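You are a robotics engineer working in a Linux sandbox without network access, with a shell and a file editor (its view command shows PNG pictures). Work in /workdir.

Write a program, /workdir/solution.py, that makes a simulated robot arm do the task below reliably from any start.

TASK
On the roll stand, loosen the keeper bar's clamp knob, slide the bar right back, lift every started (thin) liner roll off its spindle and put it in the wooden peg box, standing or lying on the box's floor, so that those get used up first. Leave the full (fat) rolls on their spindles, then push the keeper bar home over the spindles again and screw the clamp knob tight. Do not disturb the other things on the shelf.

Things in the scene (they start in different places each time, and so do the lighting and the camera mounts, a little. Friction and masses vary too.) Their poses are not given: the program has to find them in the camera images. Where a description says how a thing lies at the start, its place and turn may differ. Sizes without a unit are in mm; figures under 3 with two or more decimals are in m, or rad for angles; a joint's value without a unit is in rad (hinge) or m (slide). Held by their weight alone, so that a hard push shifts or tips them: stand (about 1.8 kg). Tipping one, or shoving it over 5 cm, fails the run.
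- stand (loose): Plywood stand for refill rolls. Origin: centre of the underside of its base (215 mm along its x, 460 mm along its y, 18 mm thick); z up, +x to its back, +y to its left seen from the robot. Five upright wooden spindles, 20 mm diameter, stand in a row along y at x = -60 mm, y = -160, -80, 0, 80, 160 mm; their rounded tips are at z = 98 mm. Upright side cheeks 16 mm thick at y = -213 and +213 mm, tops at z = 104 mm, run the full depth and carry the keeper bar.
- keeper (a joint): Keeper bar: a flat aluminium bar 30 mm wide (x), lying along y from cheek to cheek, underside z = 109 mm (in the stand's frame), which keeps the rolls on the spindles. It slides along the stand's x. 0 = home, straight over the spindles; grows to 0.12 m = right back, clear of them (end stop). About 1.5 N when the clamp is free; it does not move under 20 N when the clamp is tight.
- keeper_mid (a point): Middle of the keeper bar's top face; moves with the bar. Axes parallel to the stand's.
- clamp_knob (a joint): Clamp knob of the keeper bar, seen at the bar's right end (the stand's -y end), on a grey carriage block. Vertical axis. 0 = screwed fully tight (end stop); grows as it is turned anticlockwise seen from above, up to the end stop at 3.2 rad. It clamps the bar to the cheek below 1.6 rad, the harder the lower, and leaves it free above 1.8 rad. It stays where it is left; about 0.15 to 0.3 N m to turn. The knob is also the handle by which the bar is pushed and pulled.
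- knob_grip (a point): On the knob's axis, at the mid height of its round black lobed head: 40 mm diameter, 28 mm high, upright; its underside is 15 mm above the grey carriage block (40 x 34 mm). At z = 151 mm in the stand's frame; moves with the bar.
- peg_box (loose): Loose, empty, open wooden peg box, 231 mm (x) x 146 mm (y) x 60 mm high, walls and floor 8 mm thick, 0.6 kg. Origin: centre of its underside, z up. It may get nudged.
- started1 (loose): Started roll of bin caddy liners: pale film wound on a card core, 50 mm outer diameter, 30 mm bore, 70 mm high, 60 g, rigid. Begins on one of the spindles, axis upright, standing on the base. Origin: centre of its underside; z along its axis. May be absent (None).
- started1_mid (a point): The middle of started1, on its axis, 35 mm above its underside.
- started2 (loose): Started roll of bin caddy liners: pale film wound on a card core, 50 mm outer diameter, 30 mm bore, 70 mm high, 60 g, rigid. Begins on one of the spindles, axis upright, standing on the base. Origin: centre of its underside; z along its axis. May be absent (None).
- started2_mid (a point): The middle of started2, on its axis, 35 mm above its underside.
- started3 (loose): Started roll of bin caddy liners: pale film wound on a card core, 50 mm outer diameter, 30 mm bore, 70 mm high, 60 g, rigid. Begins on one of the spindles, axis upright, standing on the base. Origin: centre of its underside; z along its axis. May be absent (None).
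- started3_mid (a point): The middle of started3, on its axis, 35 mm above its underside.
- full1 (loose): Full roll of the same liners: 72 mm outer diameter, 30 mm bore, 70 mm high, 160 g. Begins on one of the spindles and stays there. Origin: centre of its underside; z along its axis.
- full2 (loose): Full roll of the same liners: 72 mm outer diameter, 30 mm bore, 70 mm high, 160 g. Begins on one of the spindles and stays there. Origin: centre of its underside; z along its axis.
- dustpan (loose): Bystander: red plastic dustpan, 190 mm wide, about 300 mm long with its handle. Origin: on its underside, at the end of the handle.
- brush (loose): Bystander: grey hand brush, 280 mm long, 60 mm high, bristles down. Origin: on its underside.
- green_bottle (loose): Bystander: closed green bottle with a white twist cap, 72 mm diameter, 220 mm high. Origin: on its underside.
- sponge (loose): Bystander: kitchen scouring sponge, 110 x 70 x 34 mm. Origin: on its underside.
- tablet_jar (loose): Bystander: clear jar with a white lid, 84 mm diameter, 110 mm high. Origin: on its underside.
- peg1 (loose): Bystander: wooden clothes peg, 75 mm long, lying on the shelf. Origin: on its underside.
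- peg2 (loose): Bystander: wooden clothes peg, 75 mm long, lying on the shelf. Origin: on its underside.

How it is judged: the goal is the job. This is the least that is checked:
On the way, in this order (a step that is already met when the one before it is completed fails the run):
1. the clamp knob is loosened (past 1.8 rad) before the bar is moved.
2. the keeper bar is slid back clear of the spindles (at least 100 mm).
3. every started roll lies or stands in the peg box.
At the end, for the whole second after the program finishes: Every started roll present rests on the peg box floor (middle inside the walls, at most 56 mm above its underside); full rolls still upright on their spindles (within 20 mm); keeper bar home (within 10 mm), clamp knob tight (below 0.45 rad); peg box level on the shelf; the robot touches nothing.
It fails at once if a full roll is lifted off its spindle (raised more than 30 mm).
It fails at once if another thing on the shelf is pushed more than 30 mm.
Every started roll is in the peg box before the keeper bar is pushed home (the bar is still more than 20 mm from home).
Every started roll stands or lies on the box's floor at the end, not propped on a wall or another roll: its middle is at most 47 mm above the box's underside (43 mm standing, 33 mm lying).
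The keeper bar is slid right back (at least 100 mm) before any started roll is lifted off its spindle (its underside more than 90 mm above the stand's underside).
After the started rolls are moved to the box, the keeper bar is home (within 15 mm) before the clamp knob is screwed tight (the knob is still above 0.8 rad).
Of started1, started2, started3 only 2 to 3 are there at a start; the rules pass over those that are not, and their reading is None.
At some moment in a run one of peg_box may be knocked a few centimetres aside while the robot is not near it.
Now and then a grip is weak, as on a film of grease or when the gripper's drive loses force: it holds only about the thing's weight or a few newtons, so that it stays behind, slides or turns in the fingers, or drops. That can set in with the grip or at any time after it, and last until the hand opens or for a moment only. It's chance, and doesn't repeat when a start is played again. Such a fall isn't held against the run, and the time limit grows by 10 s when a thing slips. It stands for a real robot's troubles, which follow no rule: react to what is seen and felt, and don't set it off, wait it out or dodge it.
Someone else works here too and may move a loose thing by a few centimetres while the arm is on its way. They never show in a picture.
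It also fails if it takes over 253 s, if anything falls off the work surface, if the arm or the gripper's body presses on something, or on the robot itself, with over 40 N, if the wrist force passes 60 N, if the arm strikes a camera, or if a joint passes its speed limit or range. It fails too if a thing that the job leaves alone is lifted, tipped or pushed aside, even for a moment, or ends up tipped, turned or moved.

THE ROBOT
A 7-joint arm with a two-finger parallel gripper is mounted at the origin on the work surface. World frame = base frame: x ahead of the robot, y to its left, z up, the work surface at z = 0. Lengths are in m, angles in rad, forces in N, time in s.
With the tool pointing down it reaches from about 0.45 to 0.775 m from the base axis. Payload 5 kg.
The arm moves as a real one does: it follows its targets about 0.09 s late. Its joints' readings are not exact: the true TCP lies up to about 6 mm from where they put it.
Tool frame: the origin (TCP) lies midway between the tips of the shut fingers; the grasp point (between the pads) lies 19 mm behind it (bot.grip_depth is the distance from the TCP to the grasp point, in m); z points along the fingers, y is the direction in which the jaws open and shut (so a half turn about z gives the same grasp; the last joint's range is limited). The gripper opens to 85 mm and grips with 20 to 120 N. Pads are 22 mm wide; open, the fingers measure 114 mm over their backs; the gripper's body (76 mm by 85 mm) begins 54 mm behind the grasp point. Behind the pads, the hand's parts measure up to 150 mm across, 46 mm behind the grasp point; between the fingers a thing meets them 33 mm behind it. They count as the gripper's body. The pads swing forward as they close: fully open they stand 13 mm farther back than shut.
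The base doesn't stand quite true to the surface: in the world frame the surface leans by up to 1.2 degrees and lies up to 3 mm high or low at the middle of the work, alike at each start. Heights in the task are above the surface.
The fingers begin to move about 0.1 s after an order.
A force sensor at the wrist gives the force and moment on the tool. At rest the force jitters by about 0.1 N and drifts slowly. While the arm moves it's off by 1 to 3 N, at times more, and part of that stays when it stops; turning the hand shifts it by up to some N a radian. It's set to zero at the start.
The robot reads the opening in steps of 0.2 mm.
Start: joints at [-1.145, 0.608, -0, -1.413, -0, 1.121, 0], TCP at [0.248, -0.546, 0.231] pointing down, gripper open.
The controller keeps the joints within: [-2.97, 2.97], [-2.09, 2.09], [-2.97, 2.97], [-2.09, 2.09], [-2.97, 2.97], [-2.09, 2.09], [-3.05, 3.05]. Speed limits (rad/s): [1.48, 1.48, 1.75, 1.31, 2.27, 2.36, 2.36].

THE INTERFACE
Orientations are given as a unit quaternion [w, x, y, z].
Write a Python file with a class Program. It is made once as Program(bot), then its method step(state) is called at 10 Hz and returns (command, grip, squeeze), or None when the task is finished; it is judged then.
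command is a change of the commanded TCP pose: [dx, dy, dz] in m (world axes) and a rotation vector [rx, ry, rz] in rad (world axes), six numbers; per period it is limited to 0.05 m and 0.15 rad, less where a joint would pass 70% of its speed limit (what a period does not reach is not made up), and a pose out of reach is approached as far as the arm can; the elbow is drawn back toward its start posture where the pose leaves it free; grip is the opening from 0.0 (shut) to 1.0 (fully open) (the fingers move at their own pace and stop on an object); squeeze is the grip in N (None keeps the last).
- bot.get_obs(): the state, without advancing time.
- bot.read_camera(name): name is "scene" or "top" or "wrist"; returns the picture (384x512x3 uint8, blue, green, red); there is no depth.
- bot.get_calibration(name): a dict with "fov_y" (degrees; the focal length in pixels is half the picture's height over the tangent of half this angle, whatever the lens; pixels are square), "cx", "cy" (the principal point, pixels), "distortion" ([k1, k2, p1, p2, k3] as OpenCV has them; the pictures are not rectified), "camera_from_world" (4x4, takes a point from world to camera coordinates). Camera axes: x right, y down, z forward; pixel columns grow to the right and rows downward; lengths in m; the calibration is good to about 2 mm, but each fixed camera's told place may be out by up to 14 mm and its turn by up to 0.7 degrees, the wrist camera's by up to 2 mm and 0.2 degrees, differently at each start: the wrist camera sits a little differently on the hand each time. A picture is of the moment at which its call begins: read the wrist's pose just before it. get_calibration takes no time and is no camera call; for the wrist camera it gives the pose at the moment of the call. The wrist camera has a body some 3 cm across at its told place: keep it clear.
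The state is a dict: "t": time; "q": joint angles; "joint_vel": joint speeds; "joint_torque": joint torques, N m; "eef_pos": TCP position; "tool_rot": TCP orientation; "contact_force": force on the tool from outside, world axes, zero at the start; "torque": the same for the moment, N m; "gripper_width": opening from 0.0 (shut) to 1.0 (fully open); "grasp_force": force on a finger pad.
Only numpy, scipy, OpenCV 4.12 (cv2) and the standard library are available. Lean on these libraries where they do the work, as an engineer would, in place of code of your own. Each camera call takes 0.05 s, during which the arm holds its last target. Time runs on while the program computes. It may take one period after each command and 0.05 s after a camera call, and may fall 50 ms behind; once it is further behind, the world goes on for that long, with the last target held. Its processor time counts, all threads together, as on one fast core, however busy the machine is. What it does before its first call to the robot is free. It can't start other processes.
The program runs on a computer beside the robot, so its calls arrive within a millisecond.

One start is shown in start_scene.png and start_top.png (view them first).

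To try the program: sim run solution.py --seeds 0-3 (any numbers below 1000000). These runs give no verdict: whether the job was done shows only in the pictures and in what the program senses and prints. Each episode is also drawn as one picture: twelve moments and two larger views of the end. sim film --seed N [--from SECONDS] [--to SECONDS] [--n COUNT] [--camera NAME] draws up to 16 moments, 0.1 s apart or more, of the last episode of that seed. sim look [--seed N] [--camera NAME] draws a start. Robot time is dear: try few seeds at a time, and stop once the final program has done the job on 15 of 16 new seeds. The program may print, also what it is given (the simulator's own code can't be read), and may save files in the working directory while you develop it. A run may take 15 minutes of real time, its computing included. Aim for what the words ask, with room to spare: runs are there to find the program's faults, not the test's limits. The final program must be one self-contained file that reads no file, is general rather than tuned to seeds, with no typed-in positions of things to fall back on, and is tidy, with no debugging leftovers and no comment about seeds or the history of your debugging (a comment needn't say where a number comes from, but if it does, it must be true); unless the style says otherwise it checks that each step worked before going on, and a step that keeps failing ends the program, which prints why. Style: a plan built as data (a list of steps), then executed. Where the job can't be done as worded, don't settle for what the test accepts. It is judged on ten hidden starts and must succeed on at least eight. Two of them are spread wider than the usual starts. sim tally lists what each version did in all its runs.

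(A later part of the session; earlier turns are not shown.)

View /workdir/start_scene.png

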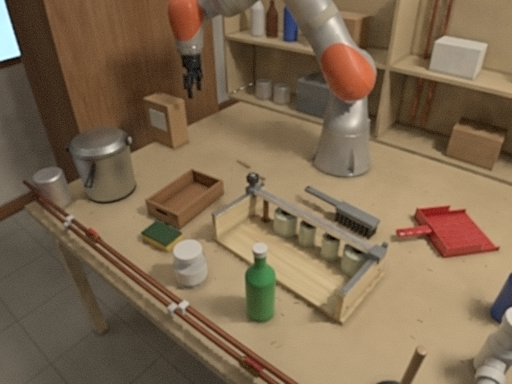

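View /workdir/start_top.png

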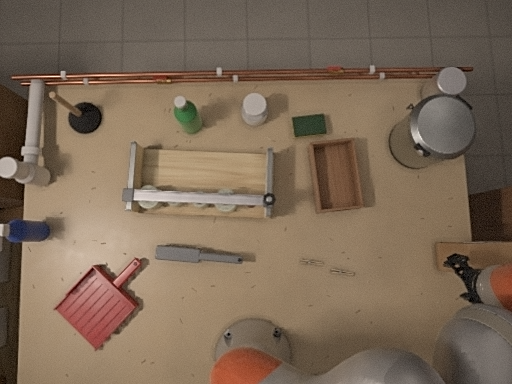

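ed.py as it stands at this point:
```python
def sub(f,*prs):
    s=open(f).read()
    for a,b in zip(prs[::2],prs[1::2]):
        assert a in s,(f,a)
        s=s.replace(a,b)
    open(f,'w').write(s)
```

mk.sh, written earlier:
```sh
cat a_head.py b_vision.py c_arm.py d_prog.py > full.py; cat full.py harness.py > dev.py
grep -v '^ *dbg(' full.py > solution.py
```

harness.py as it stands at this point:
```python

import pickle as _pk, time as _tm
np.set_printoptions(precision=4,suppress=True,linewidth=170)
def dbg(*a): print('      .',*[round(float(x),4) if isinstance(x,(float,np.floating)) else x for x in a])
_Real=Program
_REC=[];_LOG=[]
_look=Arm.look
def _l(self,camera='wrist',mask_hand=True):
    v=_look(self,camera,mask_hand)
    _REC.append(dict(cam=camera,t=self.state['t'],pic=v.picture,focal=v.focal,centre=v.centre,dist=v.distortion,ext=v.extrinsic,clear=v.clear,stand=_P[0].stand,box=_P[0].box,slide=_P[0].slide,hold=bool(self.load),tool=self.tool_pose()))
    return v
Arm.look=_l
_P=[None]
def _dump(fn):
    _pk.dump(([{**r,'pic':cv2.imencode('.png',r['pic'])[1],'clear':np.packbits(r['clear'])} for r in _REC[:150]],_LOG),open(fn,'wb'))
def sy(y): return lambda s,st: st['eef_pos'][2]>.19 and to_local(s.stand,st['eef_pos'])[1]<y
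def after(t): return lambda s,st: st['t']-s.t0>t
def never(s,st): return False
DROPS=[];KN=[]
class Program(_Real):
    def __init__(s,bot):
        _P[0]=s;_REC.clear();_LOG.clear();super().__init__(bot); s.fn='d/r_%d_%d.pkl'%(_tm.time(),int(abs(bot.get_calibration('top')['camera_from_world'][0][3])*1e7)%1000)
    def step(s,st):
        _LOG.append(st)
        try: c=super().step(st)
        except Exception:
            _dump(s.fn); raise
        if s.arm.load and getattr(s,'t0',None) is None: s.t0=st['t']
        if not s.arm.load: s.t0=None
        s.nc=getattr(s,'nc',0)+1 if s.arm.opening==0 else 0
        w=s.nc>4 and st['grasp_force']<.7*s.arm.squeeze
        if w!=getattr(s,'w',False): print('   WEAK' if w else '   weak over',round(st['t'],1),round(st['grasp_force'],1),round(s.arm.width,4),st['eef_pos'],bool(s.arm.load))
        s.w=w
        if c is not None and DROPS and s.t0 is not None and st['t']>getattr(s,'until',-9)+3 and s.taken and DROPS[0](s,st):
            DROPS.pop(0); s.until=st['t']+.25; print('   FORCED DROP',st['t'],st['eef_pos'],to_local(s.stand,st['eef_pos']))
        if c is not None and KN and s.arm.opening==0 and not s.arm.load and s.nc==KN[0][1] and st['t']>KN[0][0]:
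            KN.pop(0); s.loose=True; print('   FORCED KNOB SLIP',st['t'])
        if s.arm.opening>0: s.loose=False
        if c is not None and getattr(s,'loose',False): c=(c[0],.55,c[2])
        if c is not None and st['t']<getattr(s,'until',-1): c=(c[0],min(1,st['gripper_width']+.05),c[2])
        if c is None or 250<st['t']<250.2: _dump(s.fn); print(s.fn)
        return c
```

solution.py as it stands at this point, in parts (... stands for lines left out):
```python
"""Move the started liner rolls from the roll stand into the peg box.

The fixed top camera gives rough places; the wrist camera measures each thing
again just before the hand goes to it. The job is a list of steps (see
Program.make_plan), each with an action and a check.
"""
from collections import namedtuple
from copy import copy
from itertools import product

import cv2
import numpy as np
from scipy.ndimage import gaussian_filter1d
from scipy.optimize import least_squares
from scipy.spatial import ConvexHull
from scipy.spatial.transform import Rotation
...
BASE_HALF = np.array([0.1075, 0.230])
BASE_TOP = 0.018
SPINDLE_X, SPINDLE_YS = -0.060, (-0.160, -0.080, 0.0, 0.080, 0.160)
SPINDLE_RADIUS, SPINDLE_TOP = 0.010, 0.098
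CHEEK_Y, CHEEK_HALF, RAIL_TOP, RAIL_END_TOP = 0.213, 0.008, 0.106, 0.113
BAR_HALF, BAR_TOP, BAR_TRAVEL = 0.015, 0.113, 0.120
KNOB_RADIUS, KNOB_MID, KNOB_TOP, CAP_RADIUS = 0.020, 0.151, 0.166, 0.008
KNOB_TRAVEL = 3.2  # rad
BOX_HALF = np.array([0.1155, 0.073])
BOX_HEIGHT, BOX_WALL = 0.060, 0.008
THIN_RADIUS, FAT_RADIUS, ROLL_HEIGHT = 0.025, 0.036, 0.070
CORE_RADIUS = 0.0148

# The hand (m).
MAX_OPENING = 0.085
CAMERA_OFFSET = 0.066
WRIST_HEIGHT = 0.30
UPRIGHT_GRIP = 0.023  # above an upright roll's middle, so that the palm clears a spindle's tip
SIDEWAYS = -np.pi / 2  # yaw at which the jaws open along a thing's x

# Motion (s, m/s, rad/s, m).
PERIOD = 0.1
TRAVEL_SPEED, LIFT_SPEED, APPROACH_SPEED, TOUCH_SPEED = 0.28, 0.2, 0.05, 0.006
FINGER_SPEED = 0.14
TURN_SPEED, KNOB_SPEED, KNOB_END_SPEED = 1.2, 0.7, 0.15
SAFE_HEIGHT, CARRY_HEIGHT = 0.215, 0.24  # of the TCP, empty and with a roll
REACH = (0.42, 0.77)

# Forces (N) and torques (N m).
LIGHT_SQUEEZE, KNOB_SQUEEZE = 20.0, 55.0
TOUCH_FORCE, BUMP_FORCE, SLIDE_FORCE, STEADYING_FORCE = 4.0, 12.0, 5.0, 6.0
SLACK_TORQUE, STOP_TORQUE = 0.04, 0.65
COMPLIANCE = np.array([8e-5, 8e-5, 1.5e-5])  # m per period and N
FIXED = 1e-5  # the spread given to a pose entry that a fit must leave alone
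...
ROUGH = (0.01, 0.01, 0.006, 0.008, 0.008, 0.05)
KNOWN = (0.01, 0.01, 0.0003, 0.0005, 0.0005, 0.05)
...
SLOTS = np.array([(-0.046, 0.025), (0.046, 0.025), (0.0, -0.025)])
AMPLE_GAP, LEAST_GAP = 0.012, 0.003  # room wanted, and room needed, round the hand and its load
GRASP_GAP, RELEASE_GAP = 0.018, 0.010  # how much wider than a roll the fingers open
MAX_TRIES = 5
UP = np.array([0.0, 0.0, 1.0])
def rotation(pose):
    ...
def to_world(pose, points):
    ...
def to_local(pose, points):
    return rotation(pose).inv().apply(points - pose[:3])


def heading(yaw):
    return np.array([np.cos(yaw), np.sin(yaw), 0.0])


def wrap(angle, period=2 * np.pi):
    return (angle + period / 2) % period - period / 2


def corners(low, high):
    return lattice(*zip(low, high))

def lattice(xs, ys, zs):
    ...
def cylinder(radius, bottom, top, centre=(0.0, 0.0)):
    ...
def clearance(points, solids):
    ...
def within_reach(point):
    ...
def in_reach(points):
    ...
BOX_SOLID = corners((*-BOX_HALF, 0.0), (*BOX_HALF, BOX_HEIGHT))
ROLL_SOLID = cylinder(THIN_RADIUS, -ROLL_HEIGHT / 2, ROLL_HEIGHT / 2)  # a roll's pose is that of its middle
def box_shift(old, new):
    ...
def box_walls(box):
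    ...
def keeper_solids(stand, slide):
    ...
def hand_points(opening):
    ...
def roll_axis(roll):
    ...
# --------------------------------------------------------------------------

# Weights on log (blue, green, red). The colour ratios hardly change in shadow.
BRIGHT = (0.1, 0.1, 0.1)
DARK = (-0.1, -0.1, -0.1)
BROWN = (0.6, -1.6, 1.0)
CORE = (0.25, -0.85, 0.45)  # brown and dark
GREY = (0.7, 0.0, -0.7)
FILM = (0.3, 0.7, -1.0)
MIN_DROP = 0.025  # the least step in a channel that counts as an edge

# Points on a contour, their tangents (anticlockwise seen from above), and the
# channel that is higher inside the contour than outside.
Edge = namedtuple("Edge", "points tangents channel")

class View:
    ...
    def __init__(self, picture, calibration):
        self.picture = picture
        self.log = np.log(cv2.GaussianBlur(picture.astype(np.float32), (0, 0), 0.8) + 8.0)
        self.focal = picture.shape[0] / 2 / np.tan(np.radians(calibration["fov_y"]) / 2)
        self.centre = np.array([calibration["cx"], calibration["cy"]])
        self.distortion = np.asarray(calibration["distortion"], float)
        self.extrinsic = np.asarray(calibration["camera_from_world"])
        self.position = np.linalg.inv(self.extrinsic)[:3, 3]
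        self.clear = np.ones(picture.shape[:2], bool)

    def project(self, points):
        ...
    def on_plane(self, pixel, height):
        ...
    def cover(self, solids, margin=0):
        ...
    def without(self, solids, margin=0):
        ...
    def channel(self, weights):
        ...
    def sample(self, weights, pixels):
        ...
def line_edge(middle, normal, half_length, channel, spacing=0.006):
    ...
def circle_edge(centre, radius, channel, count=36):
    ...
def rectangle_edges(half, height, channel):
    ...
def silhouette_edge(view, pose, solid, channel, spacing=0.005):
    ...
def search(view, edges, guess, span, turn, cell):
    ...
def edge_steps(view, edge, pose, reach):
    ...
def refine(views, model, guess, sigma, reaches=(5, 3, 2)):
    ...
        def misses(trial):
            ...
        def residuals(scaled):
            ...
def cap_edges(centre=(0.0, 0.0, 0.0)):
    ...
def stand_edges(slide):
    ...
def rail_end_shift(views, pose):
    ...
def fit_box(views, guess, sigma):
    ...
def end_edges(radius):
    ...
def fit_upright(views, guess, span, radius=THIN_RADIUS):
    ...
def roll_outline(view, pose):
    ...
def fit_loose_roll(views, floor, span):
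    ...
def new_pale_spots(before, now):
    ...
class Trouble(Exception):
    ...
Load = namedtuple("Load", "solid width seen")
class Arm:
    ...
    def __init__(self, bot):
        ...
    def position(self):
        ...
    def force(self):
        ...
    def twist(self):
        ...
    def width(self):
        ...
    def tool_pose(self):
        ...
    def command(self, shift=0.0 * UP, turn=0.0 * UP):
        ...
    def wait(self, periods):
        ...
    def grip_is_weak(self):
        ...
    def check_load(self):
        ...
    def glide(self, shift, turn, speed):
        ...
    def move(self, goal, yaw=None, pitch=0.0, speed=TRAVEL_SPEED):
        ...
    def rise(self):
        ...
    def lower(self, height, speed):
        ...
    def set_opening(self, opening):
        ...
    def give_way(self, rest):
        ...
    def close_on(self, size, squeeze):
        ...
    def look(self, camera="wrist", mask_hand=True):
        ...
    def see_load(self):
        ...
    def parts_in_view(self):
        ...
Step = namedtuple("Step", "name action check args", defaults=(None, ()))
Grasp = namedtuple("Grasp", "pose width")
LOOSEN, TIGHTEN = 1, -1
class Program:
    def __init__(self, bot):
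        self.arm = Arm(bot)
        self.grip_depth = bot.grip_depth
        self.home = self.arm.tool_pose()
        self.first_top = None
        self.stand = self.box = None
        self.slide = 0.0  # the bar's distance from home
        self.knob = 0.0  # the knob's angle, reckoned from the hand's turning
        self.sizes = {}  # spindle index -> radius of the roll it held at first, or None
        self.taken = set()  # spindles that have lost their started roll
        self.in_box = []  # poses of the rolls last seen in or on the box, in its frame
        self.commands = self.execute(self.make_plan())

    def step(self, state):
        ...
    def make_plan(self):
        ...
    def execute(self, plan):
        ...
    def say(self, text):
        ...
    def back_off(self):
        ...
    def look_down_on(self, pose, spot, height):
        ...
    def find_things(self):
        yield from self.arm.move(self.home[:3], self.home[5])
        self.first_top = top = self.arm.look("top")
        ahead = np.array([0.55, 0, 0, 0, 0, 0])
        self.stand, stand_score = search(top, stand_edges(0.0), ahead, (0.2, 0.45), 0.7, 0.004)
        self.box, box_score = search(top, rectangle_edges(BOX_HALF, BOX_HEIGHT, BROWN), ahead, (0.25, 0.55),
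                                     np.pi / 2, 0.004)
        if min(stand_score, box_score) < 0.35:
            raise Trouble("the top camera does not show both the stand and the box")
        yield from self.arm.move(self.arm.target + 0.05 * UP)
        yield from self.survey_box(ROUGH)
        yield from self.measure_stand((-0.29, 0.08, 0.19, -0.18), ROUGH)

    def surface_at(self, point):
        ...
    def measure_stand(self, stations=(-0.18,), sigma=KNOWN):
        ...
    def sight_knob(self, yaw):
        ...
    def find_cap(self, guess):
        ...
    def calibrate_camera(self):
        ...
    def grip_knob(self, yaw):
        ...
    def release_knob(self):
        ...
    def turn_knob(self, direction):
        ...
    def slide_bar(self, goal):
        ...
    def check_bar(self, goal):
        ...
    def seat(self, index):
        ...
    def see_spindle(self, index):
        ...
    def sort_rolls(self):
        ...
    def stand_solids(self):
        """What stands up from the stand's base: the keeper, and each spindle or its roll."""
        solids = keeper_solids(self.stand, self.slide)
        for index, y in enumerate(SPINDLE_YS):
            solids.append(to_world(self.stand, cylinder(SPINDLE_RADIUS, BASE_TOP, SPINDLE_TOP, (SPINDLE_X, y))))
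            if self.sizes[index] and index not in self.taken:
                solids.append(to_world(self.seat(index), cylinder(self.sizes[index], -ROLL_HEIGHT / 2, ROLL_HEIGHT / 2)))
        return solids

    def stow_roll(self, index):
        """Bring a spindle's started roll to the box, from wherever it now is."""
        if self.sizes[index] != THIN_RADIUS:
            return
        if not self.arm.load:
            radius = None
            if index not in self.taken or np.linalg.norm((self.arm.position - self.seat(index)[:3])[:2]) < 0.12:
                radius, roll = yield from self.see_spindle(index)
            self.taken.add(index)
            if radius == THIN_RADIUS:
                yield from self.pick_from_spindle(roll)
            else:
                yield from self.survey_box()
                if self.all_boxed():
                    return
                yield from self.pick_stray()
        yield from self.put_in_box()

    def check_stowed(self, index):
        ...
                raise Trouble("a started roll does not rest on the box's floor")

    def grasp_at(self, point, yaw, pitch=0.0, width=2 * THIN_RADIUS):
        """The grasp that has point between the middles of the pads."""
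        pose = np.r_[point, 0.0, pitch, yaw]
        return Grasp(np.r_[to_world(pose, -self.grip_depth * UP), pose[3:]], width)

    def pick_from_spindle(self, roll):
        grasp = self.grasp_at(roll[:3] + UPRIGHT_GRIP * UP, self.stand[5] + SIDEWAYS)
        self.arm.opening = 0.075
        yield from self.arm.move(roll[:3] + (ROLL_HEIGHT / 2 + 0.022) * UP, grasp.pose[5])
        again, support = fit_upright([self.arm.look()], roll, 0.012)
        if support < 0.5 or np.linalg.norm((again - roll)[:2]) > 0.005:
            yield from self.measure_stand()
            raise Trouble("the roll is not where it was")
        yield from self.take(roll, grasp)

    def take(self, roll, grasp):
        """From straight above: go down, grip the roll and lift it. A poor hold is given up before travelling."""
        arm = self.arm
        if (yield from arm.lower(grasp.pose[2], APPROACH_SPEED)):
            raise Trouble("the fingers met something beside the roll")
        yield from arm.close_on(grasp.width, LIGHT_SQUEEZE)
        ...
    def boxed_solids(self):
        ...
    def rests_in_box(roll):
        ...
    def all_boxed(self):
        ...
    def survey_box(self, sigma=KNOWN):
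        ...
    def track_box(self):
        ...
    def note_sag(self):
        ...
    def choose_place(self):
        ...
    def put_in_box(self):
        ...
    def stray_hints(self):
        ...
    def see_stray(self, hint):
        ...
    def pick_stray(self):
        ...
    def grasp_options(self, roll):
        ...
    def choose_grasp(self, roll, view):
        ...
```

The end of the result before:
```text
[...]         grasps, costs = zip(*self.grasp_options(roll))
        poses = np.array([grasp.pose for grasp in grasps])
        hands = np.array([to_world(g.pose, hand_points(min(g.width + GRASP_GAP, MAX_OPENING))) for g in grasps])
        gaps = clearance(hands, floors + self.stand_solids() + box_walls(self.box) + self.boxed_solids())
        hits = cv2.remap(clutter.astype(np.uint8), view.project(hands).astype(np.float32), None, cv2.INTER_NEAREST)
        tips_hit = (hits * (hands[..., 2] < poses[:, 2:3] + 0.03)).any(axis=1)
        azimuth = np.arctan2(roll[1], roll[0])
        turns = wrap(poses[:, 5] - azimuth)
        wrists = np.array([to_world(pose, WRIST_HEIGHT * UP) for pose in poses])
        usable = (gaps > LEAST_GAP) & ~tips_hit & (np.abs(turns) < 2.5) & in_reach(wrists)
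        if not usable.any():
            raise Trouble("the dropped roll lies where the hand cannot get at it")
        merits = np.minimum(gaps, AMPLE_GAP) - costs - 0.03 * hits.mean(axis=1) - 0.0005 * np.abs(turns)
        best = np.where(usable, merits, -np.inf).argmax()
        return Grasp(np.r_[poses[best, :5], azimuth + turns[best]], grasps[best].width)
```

```bash
cd /workdir; python3 - <<'E'
from ed import sub
sub('a_head.py',"def wrap(angle, period=2 * np.pi):\n    return (angle + period / 2) % period - period / 2","def wrap(angle):\n    return (angle + np.pi) % (2 * np.pi) - np.pi","        self.picture = picture\n","",
"CAMERA_OFFSET = 0.066\nWRIST_HEIGHT = 0.30\n","CAMERA_OFFSET = 0.066  # from the tool's axis\nWRIST_HEIGHT = 0.30  # of the wrist joint above the TCP\n","CORE_RADIUS = 0.0148","CORE_RADIUS = 0.0148  # of the bore, as it shows in pictures",
"REACH = (0.42, 0.77)","REACH = (0.42, 0.77)  # from the base axis, with the tool pointing down",
"GREY = (0.7, 0.0, -0.7)\nFILM = (0.3, 0.7, -1.0)","GREY = (0.7, 0.0, -0.7)\nFILM = (0.3, 0.7, -1.0)  # the rolls' pale green",
"Program.make_plan), each with an action and a check.","Program.make_plan). A step that goes wrong is tried again from what the cameras\nthen show; one that keeps failing ends the program.")
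sub('harness.py',"_look=Arm.look","_vi=View.__init__\ndef _v(s,p,c): _vi(s,p,c); s.picture=p\nView.__init__=_v\n_look=Arm.look")
sub('d_prog.py','''        if not self.arm.load:
            radius = None
            if index not in self.taken or np.linalg.norm((self.arm.position - self.seat(index)[:3])[:2]) < 0.12:
                radius, roll = yield from self.see_spindle(index)
            self.taken.add(index)
            if radius == THIN_RADIUS:
                yield from self.pick_from_spindle(roll)
            else:
                yield from self.survey_box()
                if self.all_boxed():
                    return
                yield from self.pick_stray()
        yield from self.put_in_box()
''','''        by_spindle = np.linalg.norm((self.arm.position - self.seat(index)[:3])[:2]) < 0.12
        if not self.arm.load and (by_spindle or index not in self.taken):
            yield from self.pick_from_spindle(index)
        if not self.arm.load:
            yield from self.survey_box()
            if self.all_boxed():
                return
            yield from self.pick_stray()
        yield from self.put_in_box()
''','''    def pick_from_spindle(self, roll):
        grasp = self.grasp_at(roll[:3] + UPRIGHT_GRIP * UP, self.stand[5] + SIDEWAYS)
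        self.arm.opening = 0.075
        yield from self.arm.move(roll[:3] + (ROLL_HEIGHT / 2 + 0.022) * UP, grasp.pose[5])
        again, support = fit_upright([self.arm.look()], roll, 0.012)
        dbg('again',(again-roll)[:3],support)
        if support < 0.5 or np.linalg.norm((again - roll)[:2]) > 0.005:
            yield from self.measure_stand()
            raise Trouble("the roll is not where it was")
        yield from self.take(roll, grasp)
''','''    def pick_from_spindle(self, index):
        """Take the spindle's started roll, unless an earlier try has left it elsewhere."""
        radius, roll = yield from self.see_spindle(index)
        if radius == THIN_RADIUS:
            grasp = self.grasp_at(roll[:3] + UPRIGHT_GRIP * UP, self.stand[5] + SIDEWAYS)
            self.arm.opening = 0.075
            yield from self.arm.move(roll[:3] + (ROLL_HEIGHT / 2 + 0.022) * UP, grasp.pose[5])
            again, support = fit_upright([self.arm.look()], roll, 0.012)
            dbg('again',(again-roll)[:3],support)
            if support > 0.5 and np.linalg.norm((again - roll)[:2]) < 0.005:
                self.taken.add(index)
                yield from self.take(roll, grasp)
                return
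        elif index in self.taken:
            return
        yield from self.measure_stand()
        raise Trouble("the roll is not where it was")
''',"        ahead = np.array([0.55, 0, 0, 0, 0, 0])\n","        ahead = np.array([0.55, 0, 0, 0, 0, 0])  # the searches span the arm's workspace round this\n",
"self.taken = set()  # spindles that have lost their started roll","self.taken = set()  # spindles whose started roll has been gripped",
'''                solids.append(to_world(self.seat(index), cylinder(self.sizes[index], -ROLL_HEIGHT / 2, ROLL_HEIGHT / 2)))''','''                roll = cylinder(self.sizes[index], -ROLL_HEIGHT / 2, ROLL_HEIGHT / 2)
                solids.append(to_world(self.seat(index), roll))''')
E
sh mk.sh; awk 'length>120{print FILENAME": "FNR}' solution.py; grep -n -E "dbg|seed" solution.py; sed -n 344,700p solution.py
```

```bash
cd /workdir; sim run solution.py --seeds 1000-1003 > f1.txt; grep -v "  done: " f1.txt
```

```text

        def residuals(scaled):
            miss = misses(guess + scaled * sigma)
            return np.r_[np.sign(miss) * np.sqrt(np.log1p(miss ** 2)) / 2, scaled]

        pose = guess + sigma * least_squares(residuals, (pose - guess) / sigma, max_nfev=12, xtol=1e-3).x
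    return pose, (np.abs(misses(pose)) < 1.5).sum() / max(in_sight, 20)


def cap_edges(centre=(0.0, 0.0, 0.0)):
    return [circle_edge(centre, CAP_RADIUS, BRIGHT, 24)]


def stand_edges(slide):
    """The bar, the two rails and the knob's cap, with the bar at slide from home."""
    bar_x = SPINDLE_X + slide
    edges = cap_edges((bar_x, -CHEEK_Y, KNOB_TOP))
    for side in (-1, 1):
        edges.append(line_edge((bar_x + side * BAR_HALF, 0, BAR_TOP), (side, 0, 0), 0.18, GREY))
        for cheek in (-CHEEK_Y, CHEEK_Y):
            rail = line_edge((0, cheek + side * CHEEK_HALF, RAIL_TOP), (0, side, 0), 0.1, GREY)
            free = np.abs(rail.points[:, 0] - bar_x) > 0.028
            edges.append(Edge(rail.points[free], rail.tangents[free], GREY))
    return edges


def rail_end_shift(views, pose):
    """How far along its x the stand lies from pose, going by the ends of the rails."""
    shifts = np.arange(-0.13, 0.13, 0.0005)
    score = np.zeros(len(shifts))
    for view in views:
        for cheek in (-CHEEK_Y, CHEEK_Y):
            for side in (-1, 1):
                end = line_edge((side * BASE_HALF[0], cheek, RAIL_END_TOP), (side, 0, 0), 0.005, GREY)
                points = (end.points + shifts[:, None, None] * (1, 0, 0)).reshape(-1, 3)
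                sweep = Edge(points, np.tile(end.tangents, (len(shifts), 1)), GREY)
                drops = np.nan_to_num(edge_steps(view, sweep, pose, 0)[0])
                score += np.tanh(drops / 0.1).reshape(len(shifts), -1).mean(axis=1)
    return shifts[gaussian_filter1d(score, 2).argmax()]


def fit_box(views, guess, sigma):
    """The box's pose near guess, and the share of its edges that was found.

    Glare can wash out either side of the rim, so both sides are used.
    """
    outer = rectangle_edges(BOX_HALF, BOX_HEIGHT, BROWN)
    inner = rectangle_edges(BOX_HALF - BOX_WALL, BOX_HEIGHT, DARK)
    near, _ = search(views[0], outer, guess, 0.12, 0.4, 0.003)
    near, _ = search(views[0], outer + inner, near, 0.012, 0.04, 0.0015)
    return refine(views, lambda view, pose: [silhouette_edge(view, pose, BOX_SOLID, BROWN)] + inner,
                  near, sigma, (5, 3, 2))


def end_edges(radius):
    """The top end of an upright roll: its rim and its card core."""
    return [circle_edge(ROLL_HEIGHT / 2 * UP, radius, FILM), circle_edge(ROLL_HEIGHT / 2 * UP, CORE_RADIUS, CORE, 18)]


def fit_upright(views, guess, span, radius=THIN_RADIUS):
    edges = end_edges(radius)
    near, _ = search(views[0], edges, guess, span, 0.0, 0.0015)
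    return refine(views, lambda *_: edges, near, (0.01, 0.01, 0.003, FIXED, FIXED, FIXED), (3, 2))


def roll_outline(view, pose):
    return [silhouette_edge(view, pose, ROLL_SOLID, FILM, 0.004)]


def fit_loose_roll(views, floor, span):
    """The pose of a started roll within span of the point floor, however it lies; None if there is none."""
    best, best_support = fit_upright(views, np.r_[floor + ROLL_HEIGHT / 2 * UP, 0, 0, 0], span)
    if best_support > 0.7:
        return best
    film = views[0].channel(FILM)
    pale = np.nanmedian(film) + 0.03
    for lift, slope in ((0.0, 0.0), (0.018, 0.7), (0.018, -0.7), (0.04, 0.0), (0.075, 0.0)):
        guess = np.r_[floor + (THIN_RADIUS + lift) * UP, 0, 0, 0]
        near, _ = search(views[0], rectangle_edges((ROLL_HEIGHT / 2, THIN_RADIUS - 0.002), 0.0, FILM),
                         guess, span, np.pi / 2, 0.002)
        near[4] = np.pi / 2 + slope
        roll, support = refine(views, roll_outline, near, (0.01, 0.01, 0.02, FIXED, 0.3, 0.2), (8, 5, 3, 2))
        inside = film[views[0].cover([to_world(roll, ROLL_SOLID)]) & views[0].clear]
        if support > best_support and inside.size > 500 and np.mean(inside > pale) > 0.6:
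            best, best_support = roll, support
        if best_support > 0.8:
            break
    return best if best_support > 0.5 else None


def new_pale_spots(before, now):
    """Pixel centres of the patches that have turned as pale as a roll, largest first."""
    film = now.channel(FILM)
    pale = (film - before.channel(FILM) > 0.06) & (film > np.nanmedian(film) + 0.05)
    pale = cv2.morphologyEx(pale.astype(np.uint8), cv2.MORPH_OPEN, np.ones((3, 3), np.uint8))
    _, _, stats, centres = cv2.connectedComponentsWithStats(pale)
    areas = stats[1:, cv2.CC_STAT_AREA]
    return [centres[1 + i] for i in np.argsort(-areas) if 30 < areas[i] < 900]


# --------------------------------------------------------------------------
# The arm. Its motions are generators that yield one command per period.
# --------------------------------------------------------------------------

class Trouble(Exception):
    """A step did not go as planned."""


# A held roll: its points from the TCP (z up), its size between the pads, and how high
# in the hand the camera last saw it (None unless it is upright).
Load = namedtuple("Load", "solid width seen")


class Arm:
    """The tool's attitude is [roll, pitch, yaw].

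    At zero it points down, with the jaws along y and the camera on the +x side.
    """

    def __init__(self, bot):
        self.bot = bot
        self.state = bot.get_obs()
        self.target, self.attitude = np.split(self.tool_pose(), 2)
        self.opening, self.squeeze = MAX_OPENING, LIGHT_SQUEEZE
        self.load = None
        self.camera_error = np.zeros(3)

    @property
    def position(self):
        return np.asarray(self.state["eef_pos"])

    @property
    def force(self):
        return np.asarray(self.state["contact_force"])

    @property
    def twist(self):
        return self.state["torque"][2]

    @property
    def width(self):
        return self.state["gripper_width"] * MAX_OPENING

    def tool_pose(self):
        """The TCP's pose, with z up."""
        tool = Rotation.from_quat(np.roll(self.state["tool_rot"], -1)) * Rotation.from_euler("x", np.pi)
        return np.r_[self.position, tool.as_euler("xyz")]

    def command(self, shift=0.0 * UP, turn=0.0 * UP):
        """One period's command: a change of the target position and of the attitude."""
        before = Rotation.from_euler("xyz", self.attitude)
        self.target, self.attitude = self.target + shift, self.attitude + turn
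        spin = (Rotation.from_euler("xyz", self.attitude) * before.inv()).as_rotvec()
        return np.r_[shift, spin], self.opening / MAX_OPENING, self.squeeze

    def wait(self, periods):
        for _ in range(periods):
            yield self.command()

    def grip_is_weak(self):
        return self.state["grasp_force"] < 0.5 * self.squeeze

    def check_load(self):
        if self.load and self.width < self.load.width - 0.008:
            self.load = None
            raise Trouble("the roll slipped out of the fingers")

    def glide(self, shift, turn, speed):
        """A smooth straight move that ends at rest; stops if it meets something or loses its load."""
        duration = 1.5 * max(np.linalg.norm(shift) / speed, np.linalg.norm(turn) / TURN_SPEED)
        progress = np.linspace(0, 1, int(duration / PERIOD) + 4)
        for share in np.r_[np.diff(progress ** 2 * (3 - 2 * progress)), 0, 0]:
            yield self.command(shift * share, turn * share)
            if np.linalg.norm(self.force) > BUMP_FORCE and share and shift[2] < 0.9 * np.linalg.norm(shift):
                yield self.command(-2 * shift * share)
                yield from self.wait(3)
                raise Trouble("the hand met something on its way")
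            self.check_load()

    def move(self, goal, yaw=None, pitch=0.0, speed=TRAVEL_SPEED):
        """Go to goal (turning only if yaw is given), making up for what the controller's limits cut short."""
        attitude = self.attitude if yaw is None else np.array([0.0, pitch, yaw])
        for _ in range(3):
            shift, turn = goal - self.target, attitude - self.attitude
            if np.linalg.norm(np.r_[shift, turn]) > 1e-4:
                yield from self.glide(shift, turn, speed)
            pose = self.tool_pose()
            miss = wrap(pose[3:] - attitude)
            if np.linalg.norm(pose[:3] - goal) < 0.0015 and np.linalg.norm(miss) < 0.01:
                return
            self.target, self.attitude = pose[:3], attitude + miss
        raise Trouble(f"the arm cannot reach {np.round(goal, 3)}")

    def rise(self):
        """Go straight up to the height for travelling, if well below it."""
        if self.target[2] < SAFE_HEIGHT - 0.02:
            yield from self.move((*self.target[:2], SAFE_HEIGHT))

    def lower(self, height, speed):
        """Go straight down to height, or until something is felt. Returns whether it was."""
        rest = self.force[2]
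        periods = max(1, int(np.ceil((self.target[2] - height) / (speed * PERIOD))))
        step = (height - self.target[2]) / periods * UP
        for shift in [step] * periods + [0 * UP] * 2:
            yield self.command(shift)
            if self.force[2] - rest > TOUCH_FORCE:
                yield self.command((self.position[2] - self.target[2]) * UP)
                yield from self.wait(2)
                return True
            self.check_load()
        return False

    def set_opening(self, opening):
        self.opening, self.load = opening, None
        yield from self.wait(3 + int(abs(self.width - opening) / FINGER_SPEED / PERIOD))

    def give_way(self, rest):
        """A small shift that eases the forces on a held, fixed thing."""
        load = self.force - rest
        return np.clip((load - np.clip(load, -0.8, 0.8)) * COMPLIANCE, -0.0006, 0.0006)

    def close_on(self, size, squeeze):
        """Close gently on a thing of that size, letting it centre the hand."""
        rest = self.force.copy()
        self.squeeze = LIGHT_SQUEEZE
        for self.opening in np.r_[[size + 0.010] * 2, size + np.arange(0.007, -0.006, -0.003)]:
            yield self.command(self.give_way(rest))
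        self.opening, self.squeeze = 0.0, squeeze
        for _ in range(5):
            yield self.command(self.give_way(rest))
        if abs(self.width - size) > 0.006:
            raise Trouble(f"the fingers closed to {self.width * 1000:.0f} mm, not {size * 1000:.0f} mm")

    def look(self, camera="wrist", mask_hand=True):
        calibration = dict(self.bot.get_calibration(camera))
        if camera != "wrist":
            return View(self.bot.read_camera(camera), calibration)
        pose = self.tool_pose()
        extrinsic = np.array(calibration["camera_from_world"])
        extrinsic[:3, 3] += extrinsic[:3, :3] @ rotation(pose).apply(self.camera_error)
        view = View(self.bot.read_camera(camera), {**calibration, "camera_from_world": extrinsic})
        return view.without([to_world(pose, part) for part in self.parts_in_view()], 5) if mask_hand else view

    def see_load(self):
        """How high above the TCP the camera sees the top of a held upright roll, or None."""
        view, pose = self.look(mask_hand=False), self.tool_pose()
        core = [circle_edge((0.0, 0.0, 0.0), CORE_RADIUS, CORE)]
        near, _ = max((search(view, core, pose + (0, 0, height, 0, 0, 0), 0.004, 0.0, 0.001)
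                       for height in np.arange(0.0, 0.041, 0.005)), key=lambda fit: fit[1])
        top, support = refine([view], lambda *_: core, near, (0.002, 0.002, 0.005) + (FIXED,) * 3)
        # The direction of the core is surer than its distance: follow it to the plane of the jaws.
        eye, seen = to_local(pose, view.position), to_local(pose, top[:3])
        height = eye[2] + (seen[2] - eye[2]) * eye[0] / (eye[0] - seen[0])
        return height if support > 0.5 else None

    def parts_in_view(self):
        """Boxes round the palm and the fingers, and the held roll."""
        inner = self.width / 2 - 0.003
        parts = [corners((-0.04, -0.09, 0.07), (0.015, 0.09, 0.09))]
        for side in (-1, 1):
            parts.append(corners((-0.04, side * inner, 0.0), (0.012, side * (inner + 0.025), 0.05)))
            parts.append(corners((-0.04, side * inner, 0.04), (0.016, side * 0.09, 0.08)))
        return parts + [self.load.solid] if self.load else parts


# --------------------------------------------------------------------------
# The job
# --------------------------------------------------------------------------

# Actions and checks are generator functions that take args and raise Trouble when
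# something is wrong. A step without a check of its own is checked inside its action.
Step = namedtuple("Step", "name action check args", defaults=(None, ()))
Grasp = namedtuple("Grasp", "pose width")

LOOSEN, TIGHTEN = 1, -1


class Program:
    def __init__(self, bot):
        self.arm = Arm(bot)
        self.grip_depth = bot.grip_depth
        self.home = self.arm.tool_pose()
        self.first_top = None
        self.stand = self.box = None
        self.slide = 0.0  # the bar's distance from home
        self.knob = 0.0  # the knob's angle, reckoned from the hand's turning
        self.sizes = {}  # spindle index -> radius of the roll it held at first, or None
        self.taken = set()  # spindles whose started roll has been gripped
        self.in_box = []  # poses of the rolls last seen in or on the box, in its frame
        self.commands = self.execute(self.make_plan())

    def step(self, state):
        self.arm.state = state
        return next(self.commands, None)

    def make_plan(self):
        return [
            Step("find the stand and the box", self.find_things),
            Step("calibrate the wrist camera on the knob", self.calibrate_camera),
            Step("loosen the knob", self.turn_knob, args=(LOOSEN,)),
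            Step("slide the bar back", self.slide_bar, self.check_bar, (BAR_TRAVEL,)),
            Step("tell the started rolls from the full ones", self.sort_rolls),
            *(Step(f"box any started roll of spindle {index + 1}", self.stow_roll, self.check_stowed, (index,))
              for index in range(len(SPINDLE_YS))),
            Step("push the bar home", self.slide_bar, self.check_bar, (0.0,)),
            Step("tighten the knob", self.turn_knob, args=(TIGHTEN,)),
            Step("see that the bar stayed home", self.check_bar, args=(0.0,)),
        ]

    def execute(self, plan):
        for step in plan:
            for _ in range(MAX_TRIES):
                try:
                    yield from step.action(*step.args)
                    if step.check:
                        yield from step.check(*step.args)
                    self.say(f"done: {step.name}")
                    break
                except Trouble as trouble:
                    reason = str(trouble)
                    self.say(f"trouble: {reason}")
                    yield from self.back_off()
            else:
                self.say(f"STOPPED: could not {step.name}: {reason}")
                return
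        self.say("the job is done")

    def say(self, text):
        print(f"{self.arm.state['t']:5.1f} s  {text}")

    def back_off(self):
        """Let go of anything but a roll, and rise clear."""
        arm = self.arm
        if not arm.load:
            yield from arm.set_opening(min(MAX_OPENING, max(arm.width + 0.010, 0.06)))
        rise = max(SAFE_HEIGHT - arm.target[2], 0.0)
        periods = int(rise / 0.012) + 1
        for _ in range(periods):
            yield arm.command(rise / periods * UP)
        yield from arm.wait(3)

    # ---- finding things ----

    def look_down_on(self, pose, spot, height):
        """A wrist picture with the camera straight above spot (x, y in pose's frame)."""
        arm, yaw = self.arm, pose[5] + SIDEWAYS
        yield from arm.rise()
        if not arm.load:
            arm.opening = MAX_OPENING
        yield from arm.move(within_reach(to_world(pose, (*spot, height)) - CAMERA_OFFSET * heading(yaw)), yaw)
        return arm.look()

    def find_things(self):
        yield from self.arm.move(self.home[:3], self.home[5])
        self.first_top = top = self.arm.look("top")
        ahead = np.array([0.55, 0, 0, 0, 0, 0])  # the searches span the arm's workspace round this
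        self.stand, stand_score = search(top, stand_edges(0.0), ahead, (0.2, 0.45), 0.7, 0.004)
```

```text
seed 1000: ran (140.12 s, 2.58 s of it while the program computed)
  peaks (forces smoothed over 0.04 s; joint_speed as a share of its limit): {'wrist_N': 21.93, 'joint_speed': 0.54}; upsets: ['peg_box was moved 30 mm at 3.2 s', 'peg_box knocked at 47.7 s']
  printed:
    138.7 s  the job is done
seed 1001: ran (127.43 s, 1.88 s of it while the program computed)
  peaks (forces smoothed over 0.04 s; joint_speed as a share of its limit): {'wrist_N': 15.61, 'joint_speed': 0.49}; upsets: ['peg_box knocked at 36.7 s', 'peg_box was moved 31 mm at 66.9 s']
  printed:
     54.5 s  the grip is weak; gripping again
     56.6 s  trouble: the roll slipped out of the fingers
    125.9 s  the job is done
seed 1002: ran (143.09 s, 2.14 s of it while the program computed)
  peaks (forces smoothed over 0.04 s; joint_speed as a share of its limit): {'wrist_N': 13.76, 'joint_speed': 0.61}; upsets: ['peg_box knocked at 43.2 s']
  printed:
    141.7 s  the job is done
seed 1003: ran (125.62 s, 1.77 s of it while the program computed)
  peaks (forces smoothed over 0.04 s; joint_speed as a share of its limit): {'wrist_N': 13.13, 'joint_speed': 0.51}; upsets: ['peg_box was moved 34 mm at 3.0 s', 'peg_box knocked at 30.1 s']
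  printed:
     77.8 s  the grip is weak; gripping again
    124.2 s  the job is done
seed 1000 drawn, picture: /workdir/pics/film_27_1000.png
seed 1001 drawn, picture: /workdir/pics/film_27_1001.png
seed 1002 drawn, picture: /workdir/pics/film_27_1002.png
seed 1003 drawn, picture: /workdir/pics/film_27_1003.png
4 run
```

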